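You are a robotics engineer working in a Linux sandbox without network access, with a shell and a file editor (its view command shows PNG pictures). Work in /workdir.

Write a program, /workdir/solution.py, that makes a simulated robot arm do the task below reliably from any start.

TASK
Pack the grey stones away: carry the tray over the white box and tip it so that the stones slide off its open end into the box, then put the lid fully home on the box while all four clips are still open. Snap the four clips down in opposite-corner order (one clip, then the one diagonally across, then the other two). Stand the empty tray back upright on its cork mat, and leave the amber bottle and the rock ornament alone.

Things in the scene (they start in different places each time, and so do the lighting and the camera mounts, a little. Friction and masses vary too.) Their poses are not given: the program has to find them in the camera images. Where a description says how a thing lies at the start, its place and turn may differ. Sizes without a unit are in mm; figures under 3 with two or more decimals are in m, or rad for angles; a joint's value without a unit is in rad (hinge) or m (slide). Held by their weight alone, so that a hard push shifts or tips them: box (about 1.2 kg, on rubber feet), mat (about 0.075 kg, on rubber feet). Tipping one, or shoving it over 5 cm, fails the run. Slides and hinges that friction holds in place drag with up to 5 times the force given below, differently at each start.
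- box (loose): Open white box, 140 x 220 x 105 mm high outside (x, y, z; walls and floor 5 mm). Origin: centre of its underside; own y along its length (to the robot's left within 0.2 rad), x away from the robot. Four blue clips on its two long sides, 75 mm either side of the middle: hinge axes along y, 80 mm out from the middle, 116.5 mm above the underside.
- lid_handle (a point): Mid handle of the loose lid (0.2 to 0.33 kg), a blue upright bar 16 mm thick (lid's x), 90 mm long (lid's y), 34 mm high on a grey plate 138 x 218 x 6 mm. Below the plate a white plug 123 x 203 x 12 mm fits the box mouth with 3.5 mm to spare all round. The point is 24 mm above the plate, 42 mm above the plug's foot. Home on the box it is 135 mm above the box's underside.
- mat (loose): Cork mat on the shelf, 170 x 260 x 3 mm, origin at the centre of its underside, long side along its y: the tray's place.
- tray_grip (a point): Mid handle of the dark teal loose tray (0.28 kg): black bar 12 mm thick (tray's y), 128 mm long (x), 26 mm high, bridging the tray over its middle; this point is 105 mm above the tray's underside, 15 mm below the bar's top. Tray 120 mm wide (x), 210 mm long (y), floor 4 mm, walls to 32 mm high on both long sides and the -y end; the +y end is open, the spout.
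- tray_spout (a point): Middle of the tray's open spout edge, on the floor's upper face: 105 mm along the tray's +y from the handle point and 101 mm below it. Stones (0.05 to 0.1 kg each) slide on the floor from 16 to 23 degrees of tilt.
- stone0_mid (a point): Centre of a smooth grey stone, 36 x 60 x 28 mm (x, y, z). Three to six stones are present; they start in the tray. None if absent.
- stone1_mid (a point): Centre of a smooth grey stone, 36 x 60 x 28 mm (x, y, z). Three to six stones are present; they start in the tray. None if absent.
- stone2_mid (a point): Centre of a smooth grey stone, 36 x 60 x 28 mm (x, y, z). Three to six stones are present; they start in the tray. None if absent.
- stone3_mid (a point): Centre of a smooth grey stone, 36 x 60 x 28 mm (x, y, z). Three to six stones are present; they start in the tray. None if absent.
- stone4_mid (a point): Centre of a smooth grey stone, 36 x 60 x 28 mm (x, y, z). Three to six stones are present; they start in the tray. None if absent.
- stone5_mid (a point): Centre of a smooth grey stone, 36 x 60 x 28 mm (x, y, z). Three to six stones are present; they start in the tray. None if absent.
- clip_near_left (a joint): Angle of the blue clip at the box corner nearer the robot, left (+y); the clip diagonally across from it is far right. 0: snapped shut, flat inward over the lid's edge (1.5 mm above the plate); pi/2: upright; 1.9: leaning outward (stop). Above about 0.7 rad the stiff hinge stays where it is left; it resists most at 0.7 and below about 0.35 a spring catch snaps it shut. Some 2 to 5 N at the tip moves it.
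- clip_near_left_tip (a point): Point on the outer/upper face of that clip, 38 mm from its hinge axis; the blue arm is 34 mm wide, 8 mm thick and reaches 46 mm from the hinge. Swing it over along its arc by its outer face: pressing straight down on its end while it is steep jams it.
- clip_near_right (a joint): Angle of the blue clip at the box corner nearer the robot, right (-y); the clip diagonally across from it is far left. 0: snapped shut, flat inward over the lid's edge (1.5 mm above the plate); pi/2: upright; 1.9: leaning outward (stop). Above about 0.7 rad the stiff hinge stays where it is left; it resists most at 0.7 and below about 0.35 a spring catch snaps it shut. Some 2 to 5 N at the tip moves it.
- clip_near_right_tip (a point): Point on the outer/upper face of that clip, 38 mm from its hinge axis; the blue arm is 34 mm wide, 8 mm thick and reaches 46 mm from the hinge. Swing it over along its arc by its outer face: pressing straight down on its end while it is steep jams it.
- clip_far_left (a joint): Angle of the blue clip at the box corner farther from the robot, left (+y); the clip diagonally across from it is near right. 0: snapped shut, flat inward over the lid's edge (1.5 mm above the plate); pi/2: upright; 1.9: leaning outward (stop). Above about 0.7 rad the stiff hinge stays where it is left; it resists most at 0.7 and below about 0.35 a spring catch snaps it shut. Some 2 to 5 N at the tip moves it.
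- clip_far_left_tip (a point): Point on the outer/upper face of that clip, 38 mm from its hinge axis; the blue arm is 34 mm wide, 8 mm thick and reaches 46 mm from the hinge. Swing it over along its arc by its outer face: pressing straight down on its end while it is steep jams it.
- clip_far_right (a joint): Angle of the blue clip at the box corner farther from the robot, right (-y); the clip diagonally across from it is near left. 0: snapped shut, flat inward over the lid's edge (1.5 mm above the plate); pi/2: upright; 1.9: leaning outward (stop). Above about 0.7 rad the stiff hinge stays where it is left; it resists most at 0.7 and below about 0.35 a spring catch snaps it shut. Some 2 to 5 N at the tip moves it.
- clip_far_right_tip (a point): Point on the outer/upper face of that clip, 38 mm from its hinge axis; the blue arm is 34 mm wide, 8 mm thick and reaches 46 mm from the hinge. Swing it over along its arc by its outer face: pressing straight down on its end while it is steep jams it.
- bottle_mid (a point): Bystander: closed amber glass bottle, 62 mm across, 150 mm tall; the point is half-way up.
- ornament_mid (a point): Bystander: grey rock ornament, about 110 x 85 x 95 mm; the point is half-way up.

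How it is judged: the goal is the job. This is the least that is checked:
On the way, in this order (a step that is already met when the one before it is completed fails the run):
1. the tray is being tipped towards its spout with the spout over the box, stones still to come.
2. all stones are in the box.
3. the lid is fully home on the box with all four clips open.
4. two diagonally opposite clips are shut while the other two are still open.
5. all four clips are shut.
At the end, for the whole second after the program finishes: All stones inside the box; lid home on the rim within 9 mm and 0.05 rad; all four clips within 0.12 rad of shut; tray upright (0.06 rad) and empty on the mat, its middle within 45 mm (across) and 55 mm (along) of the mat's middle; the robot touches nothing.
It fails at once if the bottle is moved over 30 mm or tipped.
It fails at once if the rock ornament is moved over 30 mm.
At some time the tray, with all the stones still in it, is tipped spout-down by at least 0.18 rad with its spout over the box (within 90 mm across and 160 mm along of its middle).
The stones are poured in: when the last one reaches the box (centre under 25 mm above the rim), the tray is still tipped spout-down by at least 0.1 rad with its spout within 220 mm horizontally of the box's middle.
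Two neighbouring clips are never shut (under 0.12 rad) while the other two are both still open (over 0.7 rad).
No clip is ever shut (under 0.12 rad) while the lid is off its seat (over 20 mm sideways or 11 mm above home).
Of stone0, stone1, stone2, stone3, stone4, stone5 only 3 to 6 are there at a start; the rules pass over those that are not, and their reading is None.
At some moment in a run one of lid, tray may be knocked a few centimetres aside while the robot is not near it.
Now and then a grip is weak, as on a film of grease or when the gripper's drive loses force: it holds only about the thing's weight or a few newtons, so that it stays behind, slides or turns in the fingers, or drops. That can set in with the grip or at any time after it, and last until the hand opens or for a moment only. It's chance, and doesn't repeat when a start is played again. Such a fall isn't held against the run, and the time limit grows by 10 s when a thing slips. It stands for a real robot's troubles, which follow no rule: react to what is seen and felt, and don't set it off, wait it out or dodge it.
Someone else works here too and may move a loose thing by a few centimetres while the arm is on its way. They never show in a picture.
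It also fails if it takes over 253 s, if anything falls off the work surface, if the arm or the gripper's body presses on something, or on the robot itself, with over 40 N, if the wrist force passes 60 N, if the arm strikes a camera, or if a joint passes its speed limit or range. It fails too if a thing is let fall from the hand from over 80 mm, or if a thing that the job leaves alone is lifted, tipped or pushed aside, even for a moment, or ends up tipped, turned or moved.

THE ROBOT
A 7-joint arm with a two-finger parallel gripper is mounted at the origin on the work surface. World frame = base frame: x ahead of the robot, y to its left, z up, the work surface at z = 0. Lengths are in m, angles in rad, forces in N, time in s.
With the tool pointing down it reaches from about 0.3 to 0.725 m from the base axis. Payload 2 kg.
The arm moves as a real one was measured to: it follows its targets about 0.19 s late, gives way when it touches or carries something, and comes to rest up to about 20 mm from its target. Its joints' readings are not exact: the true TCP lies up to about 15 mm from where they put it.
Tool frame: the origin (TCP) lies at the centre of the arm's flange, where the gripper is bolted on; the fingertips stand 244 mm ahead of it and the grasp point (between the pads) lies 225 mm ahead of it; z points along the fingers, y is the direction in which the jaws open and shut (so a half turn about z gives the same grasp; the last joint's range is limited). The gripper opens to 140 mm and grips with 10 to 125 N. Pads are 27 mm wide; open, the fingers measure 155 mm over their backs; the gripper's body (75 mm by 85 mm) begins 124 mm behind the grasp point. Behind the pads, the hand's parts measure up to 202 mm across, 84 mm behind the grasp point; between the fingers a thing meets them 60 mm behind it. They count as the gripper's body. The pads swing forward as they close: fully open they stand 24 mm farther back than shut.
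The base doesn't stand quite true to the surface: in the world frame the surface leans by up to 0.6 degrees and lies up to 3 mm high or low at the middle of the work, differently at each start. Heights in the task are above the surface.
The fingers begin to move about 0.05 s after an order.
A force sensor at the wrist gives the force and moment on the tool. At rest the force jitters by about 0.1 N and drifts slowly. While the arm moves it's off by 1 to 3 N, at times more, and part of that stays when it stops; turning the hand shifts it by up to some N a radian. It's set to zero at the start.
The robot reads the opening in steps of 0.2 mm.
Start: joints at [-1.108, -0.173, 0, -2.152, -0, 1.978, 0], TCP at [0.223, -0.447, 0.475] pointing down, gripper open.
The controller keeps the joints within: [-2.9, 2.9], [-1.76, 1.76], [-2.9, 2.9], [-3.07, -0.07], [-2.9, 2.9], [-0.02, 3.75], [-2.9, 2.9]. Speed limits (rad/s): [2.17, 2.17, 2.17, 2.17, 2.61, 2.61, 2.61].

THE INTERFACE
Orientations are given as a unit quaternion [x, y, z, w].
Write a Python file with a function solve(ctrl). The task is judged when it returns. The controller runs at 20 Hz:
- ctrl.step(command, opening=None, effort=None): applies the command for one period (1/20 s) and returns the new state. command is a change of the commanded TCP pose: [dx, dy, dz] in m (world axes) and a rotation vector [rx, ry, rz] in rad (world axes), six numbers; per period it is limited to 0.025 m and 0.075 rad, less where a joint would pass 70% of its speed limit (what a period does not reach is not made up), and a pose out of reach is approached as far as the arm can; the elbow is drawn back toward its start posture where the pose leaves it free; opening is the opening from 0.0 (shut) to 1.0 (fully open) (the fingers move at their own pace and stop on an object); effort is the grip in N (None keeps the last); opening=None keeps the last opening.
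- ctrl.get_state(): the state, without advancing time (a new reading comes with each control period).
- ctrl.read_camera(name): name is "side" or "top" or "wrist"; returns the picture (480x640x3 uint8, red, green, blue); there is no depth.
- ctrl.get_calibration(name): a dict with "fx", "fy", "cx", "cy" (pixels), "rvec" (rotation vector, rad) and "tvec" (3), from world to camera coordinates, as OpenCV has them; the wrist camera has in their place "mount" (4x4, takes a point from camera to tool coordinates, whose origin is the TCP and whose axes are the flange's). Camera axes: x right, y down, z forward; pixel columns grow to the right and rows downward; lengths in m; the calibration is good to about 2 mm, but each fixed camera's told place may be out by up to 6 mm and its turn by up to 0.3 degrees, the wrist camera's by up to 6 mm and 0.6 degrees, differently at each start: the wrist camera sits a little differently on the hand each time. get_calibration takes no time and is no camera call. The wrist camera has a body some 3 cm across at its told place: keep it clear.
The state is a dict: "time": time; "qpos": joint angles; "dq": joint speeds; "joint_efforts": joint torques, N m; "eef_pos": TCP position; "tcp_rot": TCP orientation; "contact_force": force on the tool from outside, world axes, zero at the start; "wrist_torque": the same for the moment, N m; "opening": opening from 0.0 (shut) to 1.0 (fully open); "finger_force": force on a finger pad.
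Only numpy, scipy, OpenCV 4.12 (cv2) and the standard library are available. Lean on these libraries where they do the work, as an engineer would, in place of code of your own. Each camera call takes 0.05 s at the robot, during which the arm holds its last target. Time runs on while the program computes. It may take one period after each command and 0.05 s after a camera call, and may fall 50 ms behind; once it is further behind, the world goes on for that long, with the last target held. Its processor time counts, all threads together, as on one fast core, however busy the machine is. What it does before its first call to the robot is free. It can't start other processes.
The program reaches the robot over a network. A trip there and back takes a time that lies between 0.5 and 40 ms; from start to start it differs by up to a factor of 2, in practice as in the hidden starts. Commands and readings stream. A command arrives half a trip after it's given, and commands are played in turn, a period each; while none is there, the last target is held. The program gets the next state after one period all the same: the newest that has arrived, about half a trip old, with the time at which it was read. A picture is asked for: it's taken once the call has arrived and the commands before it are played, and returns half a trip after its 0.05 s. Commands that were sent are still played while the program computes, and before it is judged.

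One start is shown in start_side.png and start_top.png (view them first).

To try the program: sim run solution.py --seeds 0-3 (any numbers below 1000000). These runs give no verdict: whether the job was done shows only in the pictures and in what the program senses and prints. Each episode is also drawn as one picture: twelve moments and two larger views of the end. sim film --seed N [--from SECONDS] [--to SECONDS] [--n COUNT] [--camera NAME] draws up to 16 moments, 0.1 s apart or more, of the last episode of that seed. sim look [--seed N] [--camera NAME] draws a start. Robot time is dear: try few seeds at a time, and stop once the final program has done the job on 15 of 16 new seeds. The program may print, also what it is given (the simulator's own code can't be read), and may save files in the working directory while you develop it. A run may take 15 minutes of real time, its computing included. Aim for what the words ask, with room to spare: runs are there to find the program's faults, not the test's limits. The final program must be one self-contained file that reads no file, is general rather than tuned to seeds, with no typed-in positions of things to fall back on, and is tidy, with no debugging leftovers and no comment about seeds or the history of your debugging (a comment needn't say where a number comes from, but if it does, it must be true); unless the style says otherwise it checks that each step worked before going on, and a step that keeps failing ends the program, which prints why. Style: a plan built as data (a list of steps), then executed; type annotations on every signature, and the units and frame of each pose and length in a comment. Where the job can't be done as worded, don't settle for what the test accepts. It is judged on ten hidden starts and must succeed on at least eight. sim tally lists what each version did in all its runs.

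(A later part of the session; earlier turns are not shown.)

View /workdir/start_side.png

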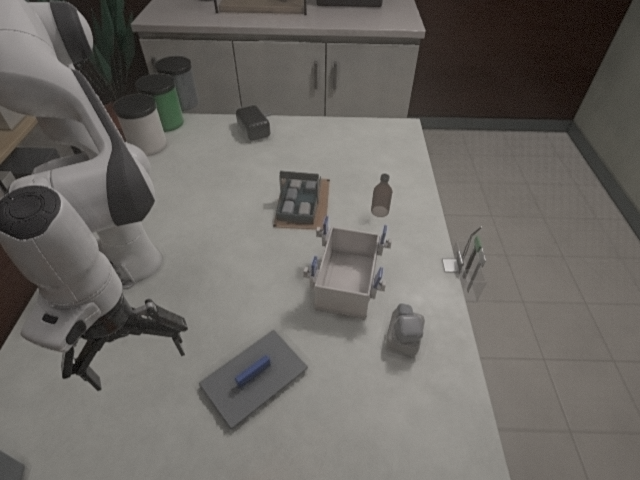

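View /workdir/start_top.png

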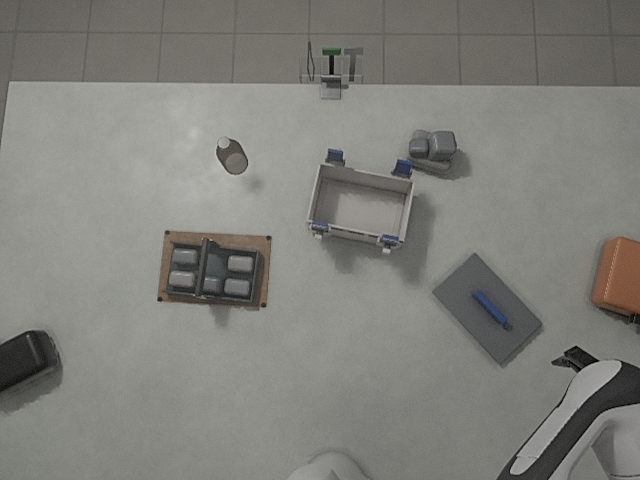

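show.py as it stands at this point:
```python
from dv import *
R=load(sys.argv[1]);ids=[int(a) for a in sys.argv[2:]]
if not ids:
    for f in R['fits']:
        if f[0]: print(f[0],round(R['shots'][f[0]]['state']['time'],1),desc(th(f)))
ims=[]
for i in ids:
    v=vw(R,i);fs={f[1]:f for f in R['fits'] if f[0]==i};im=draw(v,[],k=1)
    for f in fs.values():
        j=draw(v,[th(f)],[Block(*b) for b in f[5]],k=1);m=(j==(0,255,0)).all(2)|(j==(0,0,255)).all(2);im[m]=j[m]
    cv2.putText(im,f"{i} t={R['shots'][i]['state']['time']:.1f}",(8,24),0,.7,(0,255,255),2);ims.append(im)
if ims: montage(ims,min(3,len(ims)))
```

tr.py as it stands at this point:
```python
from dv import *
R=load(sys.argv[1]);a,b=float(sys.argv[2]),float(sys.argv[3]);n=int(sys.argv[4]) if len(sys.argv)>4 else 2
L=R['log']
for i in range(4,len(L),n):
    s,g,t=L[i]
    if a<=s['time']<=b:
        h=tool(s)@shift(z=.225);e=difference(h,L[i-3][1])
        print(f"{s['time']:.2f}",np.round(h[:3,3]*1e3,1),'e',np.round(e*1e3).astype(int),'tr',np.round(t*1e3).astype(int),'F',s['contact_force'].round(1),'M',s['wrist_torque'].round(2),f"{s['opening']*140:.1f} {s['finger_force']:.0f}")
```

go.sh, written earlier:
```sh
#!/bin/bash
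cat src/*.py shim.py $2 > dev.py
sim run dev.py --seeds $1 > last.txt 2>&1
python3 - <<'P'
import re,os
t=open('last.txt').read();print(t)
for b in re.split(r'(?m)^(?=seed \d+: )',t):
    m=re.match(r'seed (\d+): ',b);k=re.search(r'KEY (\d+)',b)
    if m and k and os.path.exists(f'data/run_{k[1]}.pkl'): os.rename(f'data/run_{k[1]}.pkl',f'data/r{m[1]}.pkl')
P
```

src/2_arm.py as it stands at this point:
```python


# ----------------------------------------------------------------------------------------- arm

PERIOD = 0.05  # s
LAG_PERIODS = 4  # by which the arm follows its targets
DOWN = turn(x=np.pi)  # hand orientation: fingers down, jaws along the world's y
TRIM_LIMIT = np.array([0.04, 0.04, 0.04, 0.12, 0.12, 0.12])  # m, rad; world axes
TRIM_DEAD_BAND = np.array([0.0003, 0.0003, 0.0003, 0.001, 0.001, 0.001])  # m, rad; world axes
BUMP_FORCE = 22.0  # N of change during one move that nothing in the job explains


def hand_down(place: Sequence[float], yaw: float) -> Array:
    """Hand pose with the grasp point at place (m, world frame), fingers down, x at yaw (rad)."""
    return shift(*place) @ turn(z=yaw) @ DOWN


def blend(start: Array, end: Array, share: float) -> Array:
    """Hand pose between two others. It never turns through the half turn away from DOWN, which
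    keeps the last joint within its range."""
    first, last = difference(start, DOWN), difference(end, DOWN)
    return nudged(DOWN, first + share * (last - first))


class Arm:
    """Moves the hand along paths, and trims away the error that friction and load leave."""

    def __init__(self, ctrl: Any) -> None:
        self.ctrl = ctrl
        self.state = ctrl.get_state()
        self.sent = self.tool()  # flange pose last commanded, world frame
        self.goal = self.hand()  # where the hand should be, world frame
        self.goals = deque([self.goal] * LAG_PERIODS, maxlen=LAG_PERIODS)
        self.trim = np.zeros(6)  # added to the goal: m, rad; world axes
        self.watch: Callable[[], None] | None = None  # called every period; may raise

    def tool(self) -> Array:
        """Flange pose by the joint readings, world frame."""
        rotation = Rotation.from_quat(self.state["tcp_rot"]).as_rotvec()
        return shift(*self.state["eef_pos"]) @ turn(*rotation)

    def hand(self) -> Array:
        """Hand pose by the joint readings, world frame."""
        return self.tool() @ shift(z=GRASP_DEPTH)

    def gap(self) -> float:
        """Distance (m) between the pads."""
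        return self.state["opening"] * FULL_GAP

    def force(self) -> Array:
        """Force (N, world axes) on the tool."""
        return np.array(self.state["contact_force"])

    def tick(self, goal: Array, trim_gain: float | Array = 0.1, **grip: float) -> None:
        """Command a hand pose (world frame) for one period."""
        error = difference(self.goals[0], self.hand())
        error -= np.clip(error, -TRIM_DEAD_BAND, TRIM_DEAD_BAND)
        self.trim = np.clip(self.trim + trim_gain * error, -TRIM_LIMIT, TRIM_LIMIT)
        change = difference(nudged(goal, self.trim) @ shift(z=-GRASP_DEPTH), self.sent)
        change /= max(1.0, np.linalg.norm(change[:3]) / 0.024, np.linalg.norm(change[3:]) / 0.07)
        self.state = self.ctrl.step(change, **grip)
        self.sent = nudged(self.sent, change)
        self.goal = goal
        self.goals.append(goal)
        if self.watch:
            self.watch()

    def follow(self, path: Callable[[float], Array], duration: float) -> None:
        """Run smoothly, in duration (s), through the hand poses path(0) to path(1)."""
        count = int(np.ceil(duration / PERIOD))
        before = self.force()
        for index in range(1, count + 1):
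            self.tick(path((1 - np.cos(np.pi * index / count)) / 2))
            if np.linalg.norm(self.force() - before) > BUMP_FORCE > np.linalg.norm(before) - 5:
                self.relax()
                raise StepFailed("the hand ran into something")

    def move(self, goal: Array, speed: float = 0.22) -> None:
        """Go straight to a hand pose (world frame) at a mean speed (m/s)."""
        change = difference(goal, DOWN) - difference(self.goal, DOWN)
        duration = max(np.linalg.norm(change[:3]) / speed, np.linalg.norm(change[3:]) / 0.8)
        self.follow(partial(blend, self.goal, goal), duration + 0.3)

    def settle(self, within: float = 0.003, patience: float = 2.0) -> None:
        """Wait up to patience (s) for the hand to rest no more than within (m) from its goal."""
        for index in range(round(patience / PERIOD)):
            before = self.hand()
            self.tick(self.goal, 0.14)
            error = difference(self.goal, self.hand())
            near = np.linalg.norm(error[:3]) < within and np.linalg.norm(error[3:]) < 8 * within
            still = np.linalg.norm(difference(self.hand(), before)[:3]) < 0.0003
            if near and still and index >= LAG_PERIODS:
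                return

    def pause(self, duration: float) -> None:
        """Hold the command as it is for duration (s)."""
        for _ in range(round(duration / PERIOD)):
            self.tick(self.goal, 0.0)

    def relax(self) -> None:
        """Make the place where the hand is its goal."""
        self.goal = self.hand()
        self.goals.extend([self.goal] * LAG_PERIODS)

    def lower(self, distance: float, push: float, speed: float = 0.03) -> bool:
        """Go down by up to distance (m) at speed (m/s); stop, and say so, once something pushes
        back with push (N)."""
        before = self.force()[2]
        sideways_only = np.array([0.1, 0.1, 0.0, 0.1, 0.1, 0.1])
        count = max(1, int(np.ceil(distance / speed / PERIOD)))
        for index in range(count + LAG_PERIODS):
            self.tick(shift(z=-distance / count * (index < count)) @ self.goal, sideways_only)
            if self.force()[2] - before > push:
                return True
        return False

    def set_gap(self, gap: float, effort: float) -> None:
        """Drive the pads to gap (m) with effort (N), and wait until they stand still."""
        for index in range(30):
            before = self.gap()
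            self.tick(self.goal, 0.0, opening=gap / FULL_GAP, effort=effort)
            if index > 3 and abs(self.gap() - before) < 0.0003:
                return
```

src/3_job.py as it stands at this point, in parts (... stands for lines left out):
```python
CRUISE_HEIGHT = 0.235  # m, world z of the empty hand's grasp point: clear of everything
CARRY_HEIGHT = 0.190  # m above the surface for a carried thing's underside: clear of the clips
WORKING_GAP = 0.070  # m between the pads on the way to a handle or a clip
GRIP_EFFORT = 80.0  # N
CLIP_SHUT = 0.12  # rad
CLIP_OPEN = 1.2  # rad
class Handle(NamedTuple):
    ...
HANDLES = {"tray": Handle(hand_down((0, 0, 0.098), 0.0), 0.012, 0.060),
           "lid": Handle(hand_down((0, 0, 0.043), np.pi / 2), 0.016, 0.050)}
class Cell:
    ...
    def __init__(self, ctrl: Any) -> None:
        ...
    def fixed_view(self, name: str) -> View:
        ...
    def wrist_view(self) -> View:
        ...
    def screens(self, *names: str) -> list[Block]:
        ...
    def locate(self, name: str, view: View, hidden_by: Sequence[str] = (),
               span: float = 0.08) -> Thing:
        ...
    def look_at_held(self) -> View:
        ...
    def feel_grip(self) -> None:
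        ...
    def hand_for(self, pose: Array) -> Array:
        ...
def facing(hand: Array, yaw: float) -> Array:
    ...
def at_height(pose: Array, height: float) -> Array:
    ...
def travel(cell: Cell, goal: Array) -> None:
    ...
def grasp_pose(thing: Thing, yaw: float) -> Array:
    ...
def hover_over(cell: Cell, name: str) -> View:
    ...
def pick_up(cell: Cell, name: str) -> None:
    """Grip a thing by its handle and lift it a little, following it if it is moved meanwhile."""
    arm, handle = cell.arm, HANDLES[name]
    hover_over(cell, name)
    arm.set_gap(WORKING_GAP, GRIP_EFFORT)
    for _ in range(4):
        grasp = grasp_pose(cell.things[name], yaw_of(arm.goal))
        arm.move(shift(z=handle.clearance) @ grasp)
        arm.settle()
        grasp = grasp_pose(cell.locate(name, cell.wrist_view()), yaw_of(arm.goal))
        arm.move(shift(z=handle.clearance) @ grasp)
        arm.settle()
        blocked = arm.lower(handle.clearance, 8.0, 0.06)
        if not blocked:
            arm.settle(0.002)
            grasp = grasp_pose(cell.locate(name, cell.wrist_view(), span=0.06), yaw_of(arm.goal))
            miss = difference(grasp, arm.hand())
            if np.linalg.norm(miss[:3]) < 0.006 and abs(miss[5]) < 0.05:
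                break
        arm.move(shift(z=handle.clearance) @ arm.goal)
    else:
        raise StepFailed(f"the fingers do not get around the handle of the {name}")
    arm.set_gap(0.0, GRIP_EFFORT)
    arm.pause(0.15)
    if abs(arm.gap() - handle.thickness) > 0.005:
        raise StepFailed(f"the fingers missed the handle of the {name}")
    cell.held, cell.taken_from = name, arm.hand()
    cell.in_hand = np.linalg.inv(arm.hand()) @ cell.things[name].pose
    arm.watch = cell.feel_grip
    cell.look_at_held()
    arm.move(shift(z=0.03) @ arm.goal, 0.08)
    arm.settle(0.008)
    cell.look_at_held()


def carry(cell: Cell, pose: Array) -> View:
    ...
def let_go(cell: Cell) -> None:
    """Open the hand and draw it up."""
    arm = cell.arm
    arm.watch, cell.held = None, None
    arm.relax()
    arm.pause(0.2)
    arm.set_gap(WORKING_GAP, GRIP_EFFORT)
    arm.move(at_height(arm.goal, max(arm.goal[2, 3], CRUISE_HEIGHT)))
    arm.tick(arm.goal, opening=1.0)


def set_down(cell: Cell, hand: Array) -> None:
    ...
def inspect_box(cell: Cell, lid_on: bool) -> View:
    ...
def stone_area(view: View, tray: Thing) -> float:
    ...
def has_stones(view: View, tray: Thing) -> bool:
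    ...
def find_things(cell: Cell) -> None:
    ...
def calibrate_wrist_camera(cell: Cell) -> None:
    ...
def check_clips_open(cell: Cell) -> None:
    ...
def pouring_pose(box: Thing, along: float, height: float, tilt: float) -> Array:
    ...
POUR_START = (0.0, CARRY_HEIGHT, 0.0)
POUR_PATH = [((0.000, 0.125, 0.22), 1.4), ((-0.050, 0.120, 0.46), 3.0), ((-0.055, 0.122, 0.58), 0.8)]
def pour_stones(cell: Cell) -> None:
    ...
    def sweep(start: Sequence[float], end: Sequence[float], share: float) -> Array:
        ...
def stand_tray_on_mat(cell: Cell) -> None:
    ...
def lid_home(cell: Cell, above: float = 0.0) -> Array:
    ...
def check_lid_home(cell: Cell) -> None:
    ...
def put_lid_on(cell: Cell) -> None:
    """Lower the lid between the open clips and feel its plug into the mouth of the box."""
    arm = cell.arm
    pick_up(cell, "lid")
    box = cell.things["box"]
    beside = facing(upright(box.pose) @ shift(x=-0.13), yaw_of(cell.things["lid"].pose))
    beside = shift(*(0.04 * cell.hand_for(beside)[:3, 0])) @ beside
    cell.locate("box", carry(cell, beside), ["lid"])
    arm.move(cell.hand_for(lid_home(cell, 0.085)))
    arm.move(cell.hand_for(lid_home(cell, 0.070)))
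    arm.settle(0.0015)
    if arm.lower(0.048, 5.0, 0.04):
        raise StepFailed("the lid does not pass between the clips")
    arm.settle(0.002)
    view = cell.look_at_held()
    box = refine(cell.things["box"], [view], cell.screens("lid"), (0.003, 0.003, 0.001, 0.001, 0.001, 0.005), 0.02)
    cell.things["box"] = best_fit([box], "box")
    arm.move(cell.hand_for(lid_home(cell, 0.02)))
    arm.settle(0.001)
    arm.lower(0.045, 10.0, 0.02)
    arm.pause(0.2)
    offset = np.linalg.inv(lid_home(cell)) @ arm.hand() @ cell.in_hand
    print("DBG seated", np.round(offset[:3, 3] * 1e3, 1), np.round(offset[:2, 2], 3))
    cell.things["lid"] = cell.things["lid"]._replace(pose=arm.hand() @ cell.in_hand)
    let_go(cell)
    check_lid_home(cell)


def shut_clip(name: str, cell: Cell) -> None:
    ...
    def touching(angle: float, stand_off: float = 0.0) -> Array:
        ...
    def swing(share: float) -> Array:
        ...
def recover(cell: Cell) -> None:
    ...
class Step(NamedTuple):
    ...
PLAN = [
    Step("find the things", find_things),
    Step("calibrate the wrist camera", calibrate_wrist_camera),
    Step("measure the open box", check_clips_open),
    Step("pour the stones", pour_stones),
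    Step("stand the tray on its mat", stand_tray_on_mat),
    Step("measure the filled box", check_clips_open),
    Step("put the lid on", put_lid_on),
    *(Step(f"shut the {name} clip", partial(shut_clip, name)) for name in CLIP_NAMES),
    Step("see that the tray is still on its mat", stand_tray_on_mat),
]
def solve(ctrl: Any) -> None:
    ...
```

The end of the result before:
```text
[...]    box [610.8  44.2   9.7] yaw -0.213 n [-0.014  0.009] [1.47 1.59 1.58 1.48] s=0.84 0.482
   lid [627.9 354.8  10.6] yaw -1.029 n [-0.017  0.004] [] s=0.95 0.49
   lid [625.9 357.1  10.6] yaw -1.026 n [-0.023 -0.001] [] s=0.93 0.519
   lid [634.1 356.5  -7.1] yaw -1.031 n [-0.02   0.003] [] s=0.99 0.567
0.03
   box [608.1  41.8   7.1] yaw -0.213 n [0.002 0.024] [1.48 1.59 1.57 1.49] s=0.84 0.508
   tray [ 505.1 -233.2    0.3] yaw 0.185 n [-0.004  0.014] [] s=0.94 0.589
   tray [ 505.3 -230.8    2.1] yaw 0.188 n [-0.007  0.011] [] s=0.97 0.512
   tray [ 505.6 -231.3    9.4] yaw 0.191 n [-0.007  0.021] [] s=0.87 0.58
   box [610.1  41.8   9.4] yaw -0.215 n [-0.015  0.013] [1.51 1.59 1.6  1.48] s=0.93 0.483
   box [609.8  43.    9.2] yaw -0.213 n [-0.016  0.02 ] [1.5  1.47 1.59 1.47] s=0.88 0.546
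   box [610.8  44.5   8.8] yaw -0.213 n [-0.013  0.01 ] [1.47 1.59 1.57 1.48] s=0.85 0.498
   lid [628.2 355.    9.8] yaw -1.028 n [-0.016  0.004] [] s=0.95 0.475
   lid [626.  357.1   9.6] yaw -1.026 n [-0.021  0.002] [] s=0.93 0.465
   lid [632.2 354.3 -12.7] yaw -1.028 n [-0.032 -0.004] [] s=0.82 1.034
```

```bash
cd /workdir; python3 - <<'E'
s=open('src/2_arm.py').read()
s=s.replace('''

def hand_down''','''# The arm's links as modified Denavit-Hartenberg rows: length (m), offset (m), twist (rad).
LINKS = [turn(x=twist) @ shift(length, 0, offset) for length, offset, twist in (
    (0, 0.333, 0), (0, 0, -np.pi / 2), (0, 0.316, np.pi / 2), (0.0825, 0, np.pi / 2),
    (-0.0825, 0.384, -np.pi / 2), (0, 0, np.pi / 2), (0.088, 0.107, np.pi / 2))]
# Rad by which friction leaves each joint short of its target; a little less than was measured.
FRICTION_LAG = np.array([0.004, 0.010, 0.004, 0.016, 0.015, 0.020, 0.018])


def jacobian(joints: Array) -> Array:
    """Motion of the hand (m, rad; world axes) per rad of each joint."""
    frames = [np.eye(4)]
    for link, angle in zip(LINKS, joints):
        frames.append(frames[-1] @ link @ turn(z=angle))
    axes, origins = np.array(frames)[1:, :3, 2], np.array(frames)[1:, :3, 3]
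    return np.c_[np.cross(axes, origins[-1] + GRASP_DEPTH * axes[-1] - origins), axes].T


def hand_down''',1)
s=s.replace('''        self.goals = deque([self.goal] * LAG_PERIODS, maxlen=LAG_PERIODS)
''','''        self.goals = deque([self.goal] * 3, maxlen=3)  # the latest ones, oldest first
        self.expected = self.goal  # where the hand should be by now, given the arm's lag
        self.lead = np.zeros(len(LINKS))  # rad added to each joint against its friction
''')
s=s.replace('''        error = difference(self.goals[0], self.hand())
        error -= np.clip(error, -TRIM_DEAD_BAND, TRIM_DEAD_BAND)
        self.trim = np.clip(self.trim + trim_gain * error, -TRIM_LIMIT, TRIM_LIMIT)
        change = difference(nudged(goal, self.trim) @ shift(z=-GRASP_DEPTH), self.sent)
''','''        self.expected = blend(self.expected, self.goals[0], 0.35)
        error = difference(self.expected, self.hand())
        error -= np.clip(error, -TRIM_DEAD_BAND, TRIM_DEAD_BAND)
        # In fast motion the error is mostly lag, which is not to be trimmed away.
        haste = np.linalg.norm(difference(goal, self.expected) / ([0.015] * 3 + [0.1] * 3))
        correction = trim_gain * error / (1 + haste ** 2)
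        self.trim = np.clip(self.trim + correction, -TRIM_LIMIT, TRIM_LIMIT)
        motion = jacobian(self.state["qpos"])
        joint_step = np.linalg.pinv(motion, 0.01) @ (3 * difference(goal, self.goal) + correction)
        self.lead = np.clip(self.lead + joint_step, -FRICTION_LAG, FRICTION_LAG)
        command = nudged(goal, self.trim + motion @ self.lead) @ shift(z=-GRASP_DEPTH)
        change = difference(command, self.sent)
''')
s=s.replace('''        self.goal = self.hand()
        self.goals.extend([self.goal] * LAG_PERIODS)''','''        self.goal = self.expected = self.hand()
        self.goals.extend([self.goal] * len(self.goals))''')
s=s.replace("self.tick(self.goal, 0.14)","self.tick(self.goal)")
open('src/2_arm.py','w').write(s)
s=open('src/3_job.py').read()
s=s.replace('''    arm.watch, cell.held = None, None
''','''    if cell.held:
        cell.things[cell.held] = cell.things[cell.held]._replace(pose=arm.hand() @ cell.in_hand)
    arm.watch, cell.held = None, None
''')
s=s.replace('''    cell.things["lid"] = cell.things["lid"]._replace(pose=arm.hand() @ cell.in_hand)
''','')
s=s.replace("if np.linalg.norm(miss[:3]) < 0.006 and abs(miss[5]) < 0.05:","if np.linalg.norm(miss[:2]) < 0.006 and abs(miss[2]) < 0.01 and abs(miss[5]) < 0.05:")
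open('src/3_job.py','w').write(s)
E
sed -i 's/L\[i-3\]/L[i-4]/' tr.py
./go.sh 1; python3 show.py 1
```

```text
seed 1: ran (54.36 s, 3.24 s of it while the program computed)
  peaks (forces smoothed over 0.04 s; joint_speed as a share of its limit): {'wrist_N': 31.05, 'joint_speed': 0.58}; upsets: ['tray knocked at 39.6 s']
  printed:
      0.0 s  done: find the things
      4.5 s  done: calibrate the wrist camera
      6.2 s  done: measure the open box
     30.7 s  done: pour the stones
     52.0 s  failed: stand the tray on its mat: the grip on the tray has given way
    ing of the above exception, another exception occurred:
    
    Traceback (most recent call last):
      File "/workdir/dev.py", line 1096, in solve
        try: _solve(_W(ctrl))
             ~~~~~~^^^^^^^^^^
      File "/workdir/dev.py", line 1072, in solve
        recover(cell)
        ~~~~~~~^^^^^^
      File "/workdir/dev.py", line 1030, in recover
        set_down(cell, cell.taken_from)
        ~~~~~~~~^^^^^^^^^^^^^^^^^^^^^^^
      File "/workdir/dev.py", line 822, in set_down
        arm.move(at_height(hand, min(arm.goal[2, 3], hand[2, 3] + 0.02)))
        ~~~~~~~~^^^^^^^^^^^^^^^^^^^^^^^^^^^^^^^^^^^^^^^^^^^^^^^^^^^^^^^^^
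      File "/workdir/dev.py", line 596, in move
        self.follow(partial(blend, self.goal, goal), duration + 0.3)
        ~~~~~~~~~~~^^^^^^^^^^^^^^^^^^^^^^^^^^^^^^^^^^^^^^^^^^^^^^^^^
      File "/workdir/dev.py", line 590, in follow
        raise StepFailed("the hand ran into something")
    program.StepFailed: the hand ran into something
    
    KEY 452516
seed 1 drawn, picture: /workdir/pics/film_17_1.png
1 run

1 4.5 pads [ 4.2  2.8 -2.1] yaw -0.000 n [-0.  0.] [] s=0.87
2 6.2 box [551.1 -29.9   4.9] yaw 0.161 n [-0.003  0.015] [1.51 1.48 1.75 1.51] s=0.80
2 6.2 box [551.3 -30.7   4.7] yaw 0.160 n [-0.006  0.026] [1.52 1.47 1.74 1.51] s=0.82
3 9.3 tray [ 425.8 -351.7    9.1] yaw -0.148 n [-0.002  0.006] [] s=0.93
4 12.7 tray [ 427.8 -348.4    3.7] yaw -0.144 n [-0.004  0.009] [] s=0.93
5 16.4 tray [ 428.2 -348.6   10.5] yaw -0.144 n [-0.     0.015] [] s=0.85
6 17.1 tray [ 428.6 -349.4   12.7] yaw -0.145 n [-0.027  0.065] [] s=0.87
7 18.8 tray [ 423.2 -345.1   35.8] yaw -0.146 n [-0.008  0.016] [] s=0.95
8 22.5 tray [ 571.  -153.2  192.7] yaw 0.161 n [-0.008  0.01 ] [] s=0.93
8 22.5 box [552.2 -30.4  -0.6] yaw 0.157 n [-0.005  0.005] [1.55 1.47 1.76 1.52] s=0.80
9 29.1 tray [ 569.4 -173.5  175.8] yaw 0.145 n [-0.068  0.548] [] s=0.87
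10 33.5 tray [ 460.9 -325.   188.9] yaw -0.057 n [-0.026 -0.002] [] s=0.93
10 33.5 mat [ 416.6 -346.6    5.4] yaw -0.078 n [0. 0.] [] s=0.91
11 41.2 tray [ 377.4 -294.5   11.6] yaw -0.111 n [0.004 0.015] [] s=0.85
11 41.2 mat [ 415.1 -344.6    4.9] yaw -0.068 n [-0.003  0.006] [] s=0.91
12 43.0 tray [ 378.7 -294.1    8.8] yaw -0.109 n [-0.002  0.007] [] s=0.88
13 46.2 tray [ 380.5 -290.4    3.8] yaw -0.110 n [-0.005  0.008] [] s=0.92
14 49.2 tray [ 381.7 -291.6    8.8] yaw -0.106 n [-0.004 -0.014] [] s=0.81
15 49.9 tray [ 381.8 -291.2   10.2] yaw -0.109 n [-0.02   0.019] [] s=0.93
16 51.5 tray [ 377.3 -287.9   36.5] yaw -0.110 n [-0.011  0.006] [] s=0.93
```

```bash
cd /workdir; python3 tr.py 1 9 19 5; python3 tr.py 1 51 55 1; python3 show.py 1 2 5 6 9 11 16; sim film --seed 1 --from 51 --to 54.3 --n 12
```

View /workdir/m.png

```text
9.03 [ 425.1 -328.3  236.1] e [ 0 -1  1 -4 -1 -3] tr [-1  3  1  3 13  2] F [ 0.9  1.4 -0.2] M [-0.05  0.    0.03] 140.0 0
9.28 [ 427.  -325.5  235.2] e [ 2  2  0 -3  1  3] tr [-1  2  0  4 13  2] F [0.9 2.  0.1] M [-0.03 -0.02  0.03] 140.0 0
9.77 [ 426.2 -327.1  235.5] e [ 1  1  1 -4  1  2] tr [-1  2  0  4 13  2] F [1.  1.7 0.2] M [-0.06 -0.02  0.03] 94.8 0
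10.02 [ 426.2 -327.   235.4] e [ 1  1  0 -4  1  2] tr [-1  2  0  5 13  1] F [0.7 1.8 0.1] M [-0.05 -0.02  0.03] 70.0 0
10.27 [ 422.5 -328.5  228. ] e [-3  0 -6  2 11 -3] tr [-1  2  0  5 13  1] F [1.2 1.6 1.9] M [-0.   -0.    0.03] 70.0 0
10.52 [ 418.7 -339.   188.4] e [ -7  -1 -17   8  25  -6] tr [-1  2  0  5 11  1] F [ 1.1  0.9 -0.2] M [-0.07 -0.05  0.03] 70.0 0
10.77 [ 417.  -348.8  155.8] e [ -9   1 -15  11  34  -5] tr [1 2 3 3 4 2] F [ 0.5  1.4 -1.5] M [-0.11 -0.05  0.03] 70.0 0
11.02 [ 422.1 -350.3  157.4] e [ -4   1 -10   7  18  -5] tr [  4   1  10  -2 -10   5] F [ 0.8  1.7 -0.3] M [-0.07 -0.05  0.04] 70.0 0
11.27 [ 427.9 -350.1  169.6] e [ 2  1  3 -1 -6 -4] tr [  5   1  13  -3 -14   7] F [0.9 1.6 0. ] M [-0.03 -0.01  0.03] 70.0 0
11.52 [ 428.4 -351.6  174.4] e [  3   0   7  -6 -13  -4] tr [ 3  1 10 -2 -9  8] F [ 1.   1.4 -0.1] M [-0.04  0.03  0.03] 70.0 0
11.77 [ 427.2 -351.4  173.3] e [  2   0   6  -4 -12  -3] tr [ 2  1  7  0 -3  9] F [1.  1.7 0.2] M [-0.03  0.03  0.03] 70.0 0
12.02 [ 425.3 -349.6  167.8] e [ 0  2  1  2 -3 -2] tr [ 2  1  5  1  1 10] F [1.4 1.1 0.1] M [-0.06 -0.01  0.03] 70.0 0
12.27 [ 424.4 -348.6  163.7] e [-1  3 -3  7  3 -1] tr [ 2  0  5 -1  1 10] F [ 0.9  1.7 -0.1] M [-0.06 -0.01  0.03] 70.0 0
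12.52 [ 424.1 -348.9  163.5] e [-2  2 -4  7  3 -2] tr [ 3 -1  7 -4  0 10] F [0.6 1.7 0.8] M [-0.07 -0.02  0.03] 70.0 0
12.98 [ 424.8 -349.2  164.2] e [-1  2 -3  6  2 -2] tr [ 3 -2  8 -7 -1 11] F [0.7 1.4 0.2] M [-0.09  0.01  0.03] 70.0 0
13.23 [ 429.9 -343.3  164.2] e [ 4  6 -1  8  1 11] tr [  3  -3   9 -10  -1  10] F [1.2 2.  0.3] M [-0.02 -0.03  0.04] 70.0 0
13.48 [ 431.5 -342.3  163.6] e [ 4  5  2  6  2 15] tr [  1  -6   8 -13  -1   4] F [1.  1.8 0.3] M [-0.03 -0.02  0.04] 70.0 0
13.73 [ 428.1 -347.4  163.1] e [1 0 1 2 2 8] tr [  0  -7   8 -15  -2  -2] F [ 0.8  2.  -0.1] M [-0.04  0.    0.03] 70.0 0
13.98 [ 426.1 -350.   162.6] e [-1 -3  1  1  1  2] tr [  0  -7   7 -15  -2  -3] F [ 0.8  2.  -0. ] M [-0.06  0.01  0.03] 70.0 0
14.23 [ 425.1 -349.2  157.9] e [-2 -2 -4  2  3  2] tr [  0  -6   7 -15  -2  -4] F [0.8 1.8 1.1] M [-0.04  0.    0.04] 70.0 0
14.48 [ 424.3 -348.2  141. ] e [-3 -1 -6  3  6  3] tr [  1  -6   7 -15  -3  -4] F [ 0.3  2.  -0.3] M [-0.05 -0.    0.03] 70.0 0
14.73 [ 425.  -347.6  125.4] e [-2  0 -6  2  6  5] tr [  2  -6   7 -16  -5  -5] F [0.7 1.7 0.4] M [-0.04 -0.02  0.04] 70.0 0
14.98 [ 425.4 -347.2  110.9] e [-2  0 -6  1  5  6] tr [  2  -6   7 -16  -6  -7] F [1.  1.3 0.5] M [-0.04 -0.01  0.03] 70.0 0
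15.23 [ 425.4 -346.8   98.7] e [-2  1 -3  1  6  4] tr [  3  -6   8 -16  -7  -8] F [ 0.6  1.8 -0.6] M [-0.03 -0.    0.04] 70.0 0
15.48 [ 426.4 -347.    98. ] e [-1  0 -4  0  4  2] tr [  4  -6  10 -16 -10  -9] F [0.9 1.5 0. ] M [-0.04 -0.    0.03] 70.0 0
15.73 [ 426.8 -347.2   98.1] e [-1  0 -4 -1  3  1] tr [  4  -6  11 -16 -11 -10] F [ 0.8  1.7 -0.2] M [-0.03 -0.01  0.03] 70.0 0
15.98 [ 427.3 -347.6   99.5] e [ 0  0 -2 -3  1  1] tr [  4  -6  13 -16 -12 -10] F [ 0.4  1.6 -0.1] M [-0.03  0.    0.03] 70.0 0
16.23 [ 428.1 -348.4  102.3] e [ 1 -1  1 -6 -3  1] tr [  4  -6  13 -14 -12 -10] F [0.5 1.6 0.2] M [-0.03  0.    0.02] 70.0 0
16.63 [ 428.1 -348.8  102.9] e [ 1 -1  1 -6 -4  0] tr [  4  -6  13 -13 -11 -10] F [ 0.7  1.6 -0.1] M [-0.03  0.    0.02] 49.7 0
16.88 [ 428.9 -347.8  103.3] e [ 2  0  2 -5 -5  0] tr [  4  -6  13 -13 -11 -10] F [ 0.3  1.3 -4. ] M [-0.51  0.23  0.03] 10.5 78
17.19 [ 428.9 -347.9  103.3] e [ 1  0  2 -5 -5  0] tr [  4  -6  13 -13 -10 -10] F [ 0.6  2.1 -3.1] M [-0.22  0.07  0.06] 10.5 78
17.44 [ 429.  -348.7  104.5] e [ 2 -1  1 -4 -5 -1] tr [  3  -5  13 -11  -8 -10] F [ 0.4  2.1 -7.9] M [ 0.2  -0.    0.03] 10.5 78
17.69 [ 432.6 -352.6  117.9] e [ 5 -5  1 -5 -7 -3] tr [  2  -5  14 -10  -7  -9] F [ 1.1  1.9 -7.7] M [-0.04 -0.02  0.03] 10.5 78
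17.94 [ 433.1 -352.2  132.8] e [ 6 -5  3 -6 -9 -2] tr [ 0 -3 14 -8 -4 -9] F [ 0.9  1.7 -6.5] M [-0.   -0.01  0.03] 10.5 78
18.19 [ 430.  -349.   133.6] e [ 3 -2  2  1  0 -1] tr [-2 -1 12 -7 -2 -8] F [ 1.   1.4 -6.5] M [-0.   -0.01  0.02] 10.5 78
18.44 [ 426.6 -346.3  130. ] e [-1  1 -2  7  7 -1] tr [-3 -1 12 -8 -3 -8] F [ 0.5  1.7 -6.8] M [-0.04 -0.05  0.03] 10.5 78
18.69 [ 424.7 -345.   128.1] e [-3  2 -4 10 10 -2] tr [ -2  -2  13 -12  -7  -8] F [ 1.   1.5 -7.3] M [-0.04 -0.05  0.04] 10.5 78
19.00 [ 425.4 -345.5  130.1] e [-2  2 -2  8  7 -2] tr [ -1  -2  14 -15 -10  -8] F [ 0.2  1.9 -8.9] M [0.07 0.13 0.03] 10.5 78
51.04 [ 383.3 -291.6  136.6] e [ 3 -2  5 -3 -3 -2] tr [ -5  -1   4  -6   7 -10] F [ 0.8  1.7 -1.9] M [-0.02  0.01  0.03] 10.5 78
51.09 [ 382.3 -290.9  135.6] e [ 2 -1  4 -2 -1 -2] tr [ -5  -1   4  -5   7 -10] F [ 1.1  2.  -2.2] M [-0.03  0.01  0.03] 10.5 78
51.14 [ 381.3 -290.1  134.5] e [ 1  0  3  0  1 -2] tr [ -5  -1   4  -5   7 -10] F [ 0.7  1.7 -2.8] M [-0.03  0.01  0.03] 10.5 78
51.19 [ 380.2 -289.2  133.4] e [ 0  0  2  1  3 -2] tr [ -5  -1   3  -5   7 -10] F [ 0.9  1.9 -2.8] M [-0.03  0.01  0.03] 10.5 78
51.24 [ 379.2 -288.4  132.3] e [-1  1  1  3  5 -2] tr [ -5  -1   3  -5   7 -10] F [ 0.6  1.7 -3.1] M [-0.03  0.01  0.03] 10.5 78
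51.29 [ 378.2 -287.8  131.4] e [-2  2  0  4  7 -2] tr [ -5  -1   3  -6   6 -10] F [ 0.8  2.2 -2.9] M [-0.03  0.    0.03] 10.5 78
51.34 [ 377.5 -287.2  130.6] e [-3  2 -1  5  8 -2] tr [ -5  -1   3  -6   6 -10] F [ 0.6  1.7 -2.7] M [-0.03  0.01  0.04] 10.5 78
51.39 [ 377.  -286.8  130.1] e [-3  3 -2  6  9 -2] tr [ -5  -1   3  -6   5 -10] F [ 0.7  1.7 -2.8] M [-0.03 -0.01  0.03] 10.5 78
51.44 [ 376.7 -286.7  129.8] e [-3  3 -2  6 10 -2] tr [-4 -1  3 -7  4 -9] F [ 0.5  2.  -2.6] M [-0.03 -0.01  0.03] 10.5 78
51.49 [ 376.6 -286.7  129.7] e [-3  3 -2  6 10 -2] tr [-4 -2  3 -7  3 -9] F [ 0.6  1.8 -2.7] M [-0.04 -0.01  0.03] 10.5 78
51.60 [ 376.5 -286.8  129.7] e [-4  3 -2  7 10 -3] tr [-4 -2  4 -8  2 -9] F [ 0.6  1.7 -2.6] M [-0.06 -0.06  0.03] 10.5 78
51.65 [ 376.4 -286.9  129.7] e [-4  3 -2  7 10 -3] tr [-3 -2  4 -8  2 -9] F [ 0.5  1.9 -2.7] M [-0.05 -0.01  0.03] 10.5 78
51.70 [ 376.4 -286.9  129.7] e [-4  3 -2  7 10 -3] tr [-3 -2  4 -9  1 -9] F [ 0.7  1.8 -2.7] M [-0.06 -0.03  0.03] 10.5 78
51.75 [ 376.5 -287.   130. ] e [-3  3 -2  6  9 -3] tr [-3 -3  4 -9  0 -9] F [ 0.4  2.1 -3.3] M [-0.    0.06  0.03] 10.5 78
51.80 [ 377.3 -287.7  131.2] e [-3  2 -1  5  7 -3] tr [-3 -3  4 -9  0 -9] F [ 0.6  2.1 -3.6] M [-0.1   0.06  0.04] 10.5 78
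51.85 [ 378.8 -288.8  133.7] e [-1  1  1  2  3 -3] tr [-3 -3  4 -9  0 -9] F [ 1.1  1.4 -3.1] M [-0.06 -0.03  0.03] 11.2 36
51.90 [ 380.3 -290.   137.6] e [ 0  0  2 -1  0 -3] tr [-3 -3  4 -9  0 -9] F [ 0.6  1.3 -3.6] M [-0.08 -0.02  0.03] 11.4 28
51.95 [ 381.4 -290.8  143. ] e [ 1 -1  3 -2 -2 -3] tr [-3 -3  4 -9  0 -9] F [ 0.   1.5 -3.7] M [-0.05 -0.    0.03] 11.4 25
52.00 [ 382.3 -291.5  150.1] e [ 2 -2  5 -3 -3 -3] tr [-3 -3  5 -9  0 -9] F [ 0.6  1.2 -3.2] M [-0.05 -0.    0.02] 11.4 21
52.05 [ 383.1 -292.2  158.8] e [ 3 -3  6 -4 -4 -3] tr [-3 -3  5 -9  0 -9] F [-0.2  1.7 -2.4] M [-0.04  0.01  0.03] 11.4 14
52.10 [ 383.8 -292.8  169.3] e [ 4 -3  8 -5 -5 -3] tr [-3 -3  5 -9  0 -9] F [ 0.7  1.1 -1.5] M [-0.02  0.01  0.03] 7.3 0
52.15 [ 384.6 -293.4  181.2] e [ 5 -4 10 -6 -7 -3] tr [-3 -3  5 -9  0 -9] F [ 1.   1.7 -0.3] M [-0.01  0.01  0.03] 0.2 0
52.20 [ 385.5 -294.1  193.2] e [  5  -5  12  -9 -10  -3] tr [-3 -2  5 -9  0 -8] F [1.  1.  1.4] M [-0.04 -0.03  0.03] 0.0 0
52.25 [ 386.1 -294.6  203.2] e [  6  -5  11 -13 -15  -4] tr [-3 -2  5 -9  1 -8] F [0.7 1.7 2.7] M [-0.05 -0.03  0.03] 0.0 0
52.30 [ 386.  -294.6  210.3] e [  6  -5   6 -16 -19  -4] tr [-4 -2  4 -8  2 -8] F [1.  1.3 2.7] M [-0.04 -0.02  0.03] 0.0 0
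52.35 [ 385.2 -294.   214.2] e [  5  -4  10 -18 -21  -4] tr [-4 -1  3 -6  4 -8] F [0.5 2.3 1.3] M [0.01 0.12 0.04] 0.0 0
52.40 [ 384.2 -293.2  215.9] e [  4  -4  12 -17 -20  -3] tr [-5 -1  2 -5  5 -8] F [0.7 2.1 1.5] M [0.01 0.07 0.04] 0.0 0
52.45 [ 383.3 -292.6  215.9] e [  3  -3  12 -15 -17  -3] tr [-5 -1  1 -3  7 -8] F [0.9 1.9 1.1] M [-0.02  0.01  0.03] 0.0 0
52.50 [ 382.3 -291.8  214.6] e [  2  -3  10 -13 -14  -3] tr [-6  0  0 -2  9 -7] F [1.1 1.7 1.2] M [-0.04 -0.02  0.03] 0.0 0
52.55 [ 380.6 -290.5  212.3] e [  0  -1   8 -10 -10  -3] tr [-6  0 -1 -1 10 -7] F [1.5 1.4 1.9] M [-0.05 -0.02  0.04] 0.0 0
52.60 [ 378.1 -288.6  208.3] e [-2  0  4 -5 -3 -2] tr [-6  0 -2 -1 10 -7] F [0.3 1.4 1.6] M [-0.01  0.02  0.04] 0.0 0
52.65 [ 375.7 -286.8  202.7] e [-4  2 -1  1  3 -2] tr [-6  0 -2  0 10 -7] F [0.3 1.1 1.4] M [0.01 0.05 0.04] 0.0 0
52.70 [ 374.  -285.5  195.9] e [-6  3 -7  5  9 -2] tr [-6  0 -2  0 10 -7] F [-0.1  2.2  1.3] M [-0.01  0.04  0.03] 0.0 0
52.75 [ 373.1 -284.8  188.2] e [ -7   4 -12   7  12  -2] tr [-5  0 -2  0 10 -7] F [0.4 1.8 0.7] M [-0.03  0.02  0.03] 0.0 0
52.80 [ 372.6 -284.4  179.9] e [ -8   5 -15   9  14  -2] tr [-5  0 -2 -1 10 -7] F [0.9 1.7 1. ] M [-0.04 -0.    0.03] 0.0 0
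52.85 [ 372.5 -284.2  171.1] e [ -8   5 -18  10  16  -2] tr [-5  0 -2 -1 10 -7] F [0.7 2.5 1.1] M [-0.06 -0.02  0.03] 0.0 0
52.90 [ 372.4 -284.2  162. ] e [ -8   5 -19  11  17  -2] tr [-5  0 -2 -1 10 -7] F [0.3 2.  0.8] M [-0.07 -0.03  0.02] 0.0 0
52.95 [ 372.3 -284.   152.7] e [ -8   5 -20  12  17  -2] tr [-5  0 -2 -1  9 -7] F [1.1 1.5 0.2] M [-0.07 -0.04  0.03] 0.0 0
53.00 [ 372.6 -284.7  150.9] e [ -8   4 -13  11  17  -1] tr [-5  0 -2 -1  9 -7] F [0.  2.5 8.9] M [0.28 0.28 0.06] -0.0 2
53.05 [ 372.9 -284.8  150.7] e [-7  4 -4 10 16 -1] tr [-5 -1 -2 -1  9 -7] F [-5.   5.9 22.4] M [1.54 1.98 0.02] -0.0 11
picture: /workdir/pics/part_0_1.png
```

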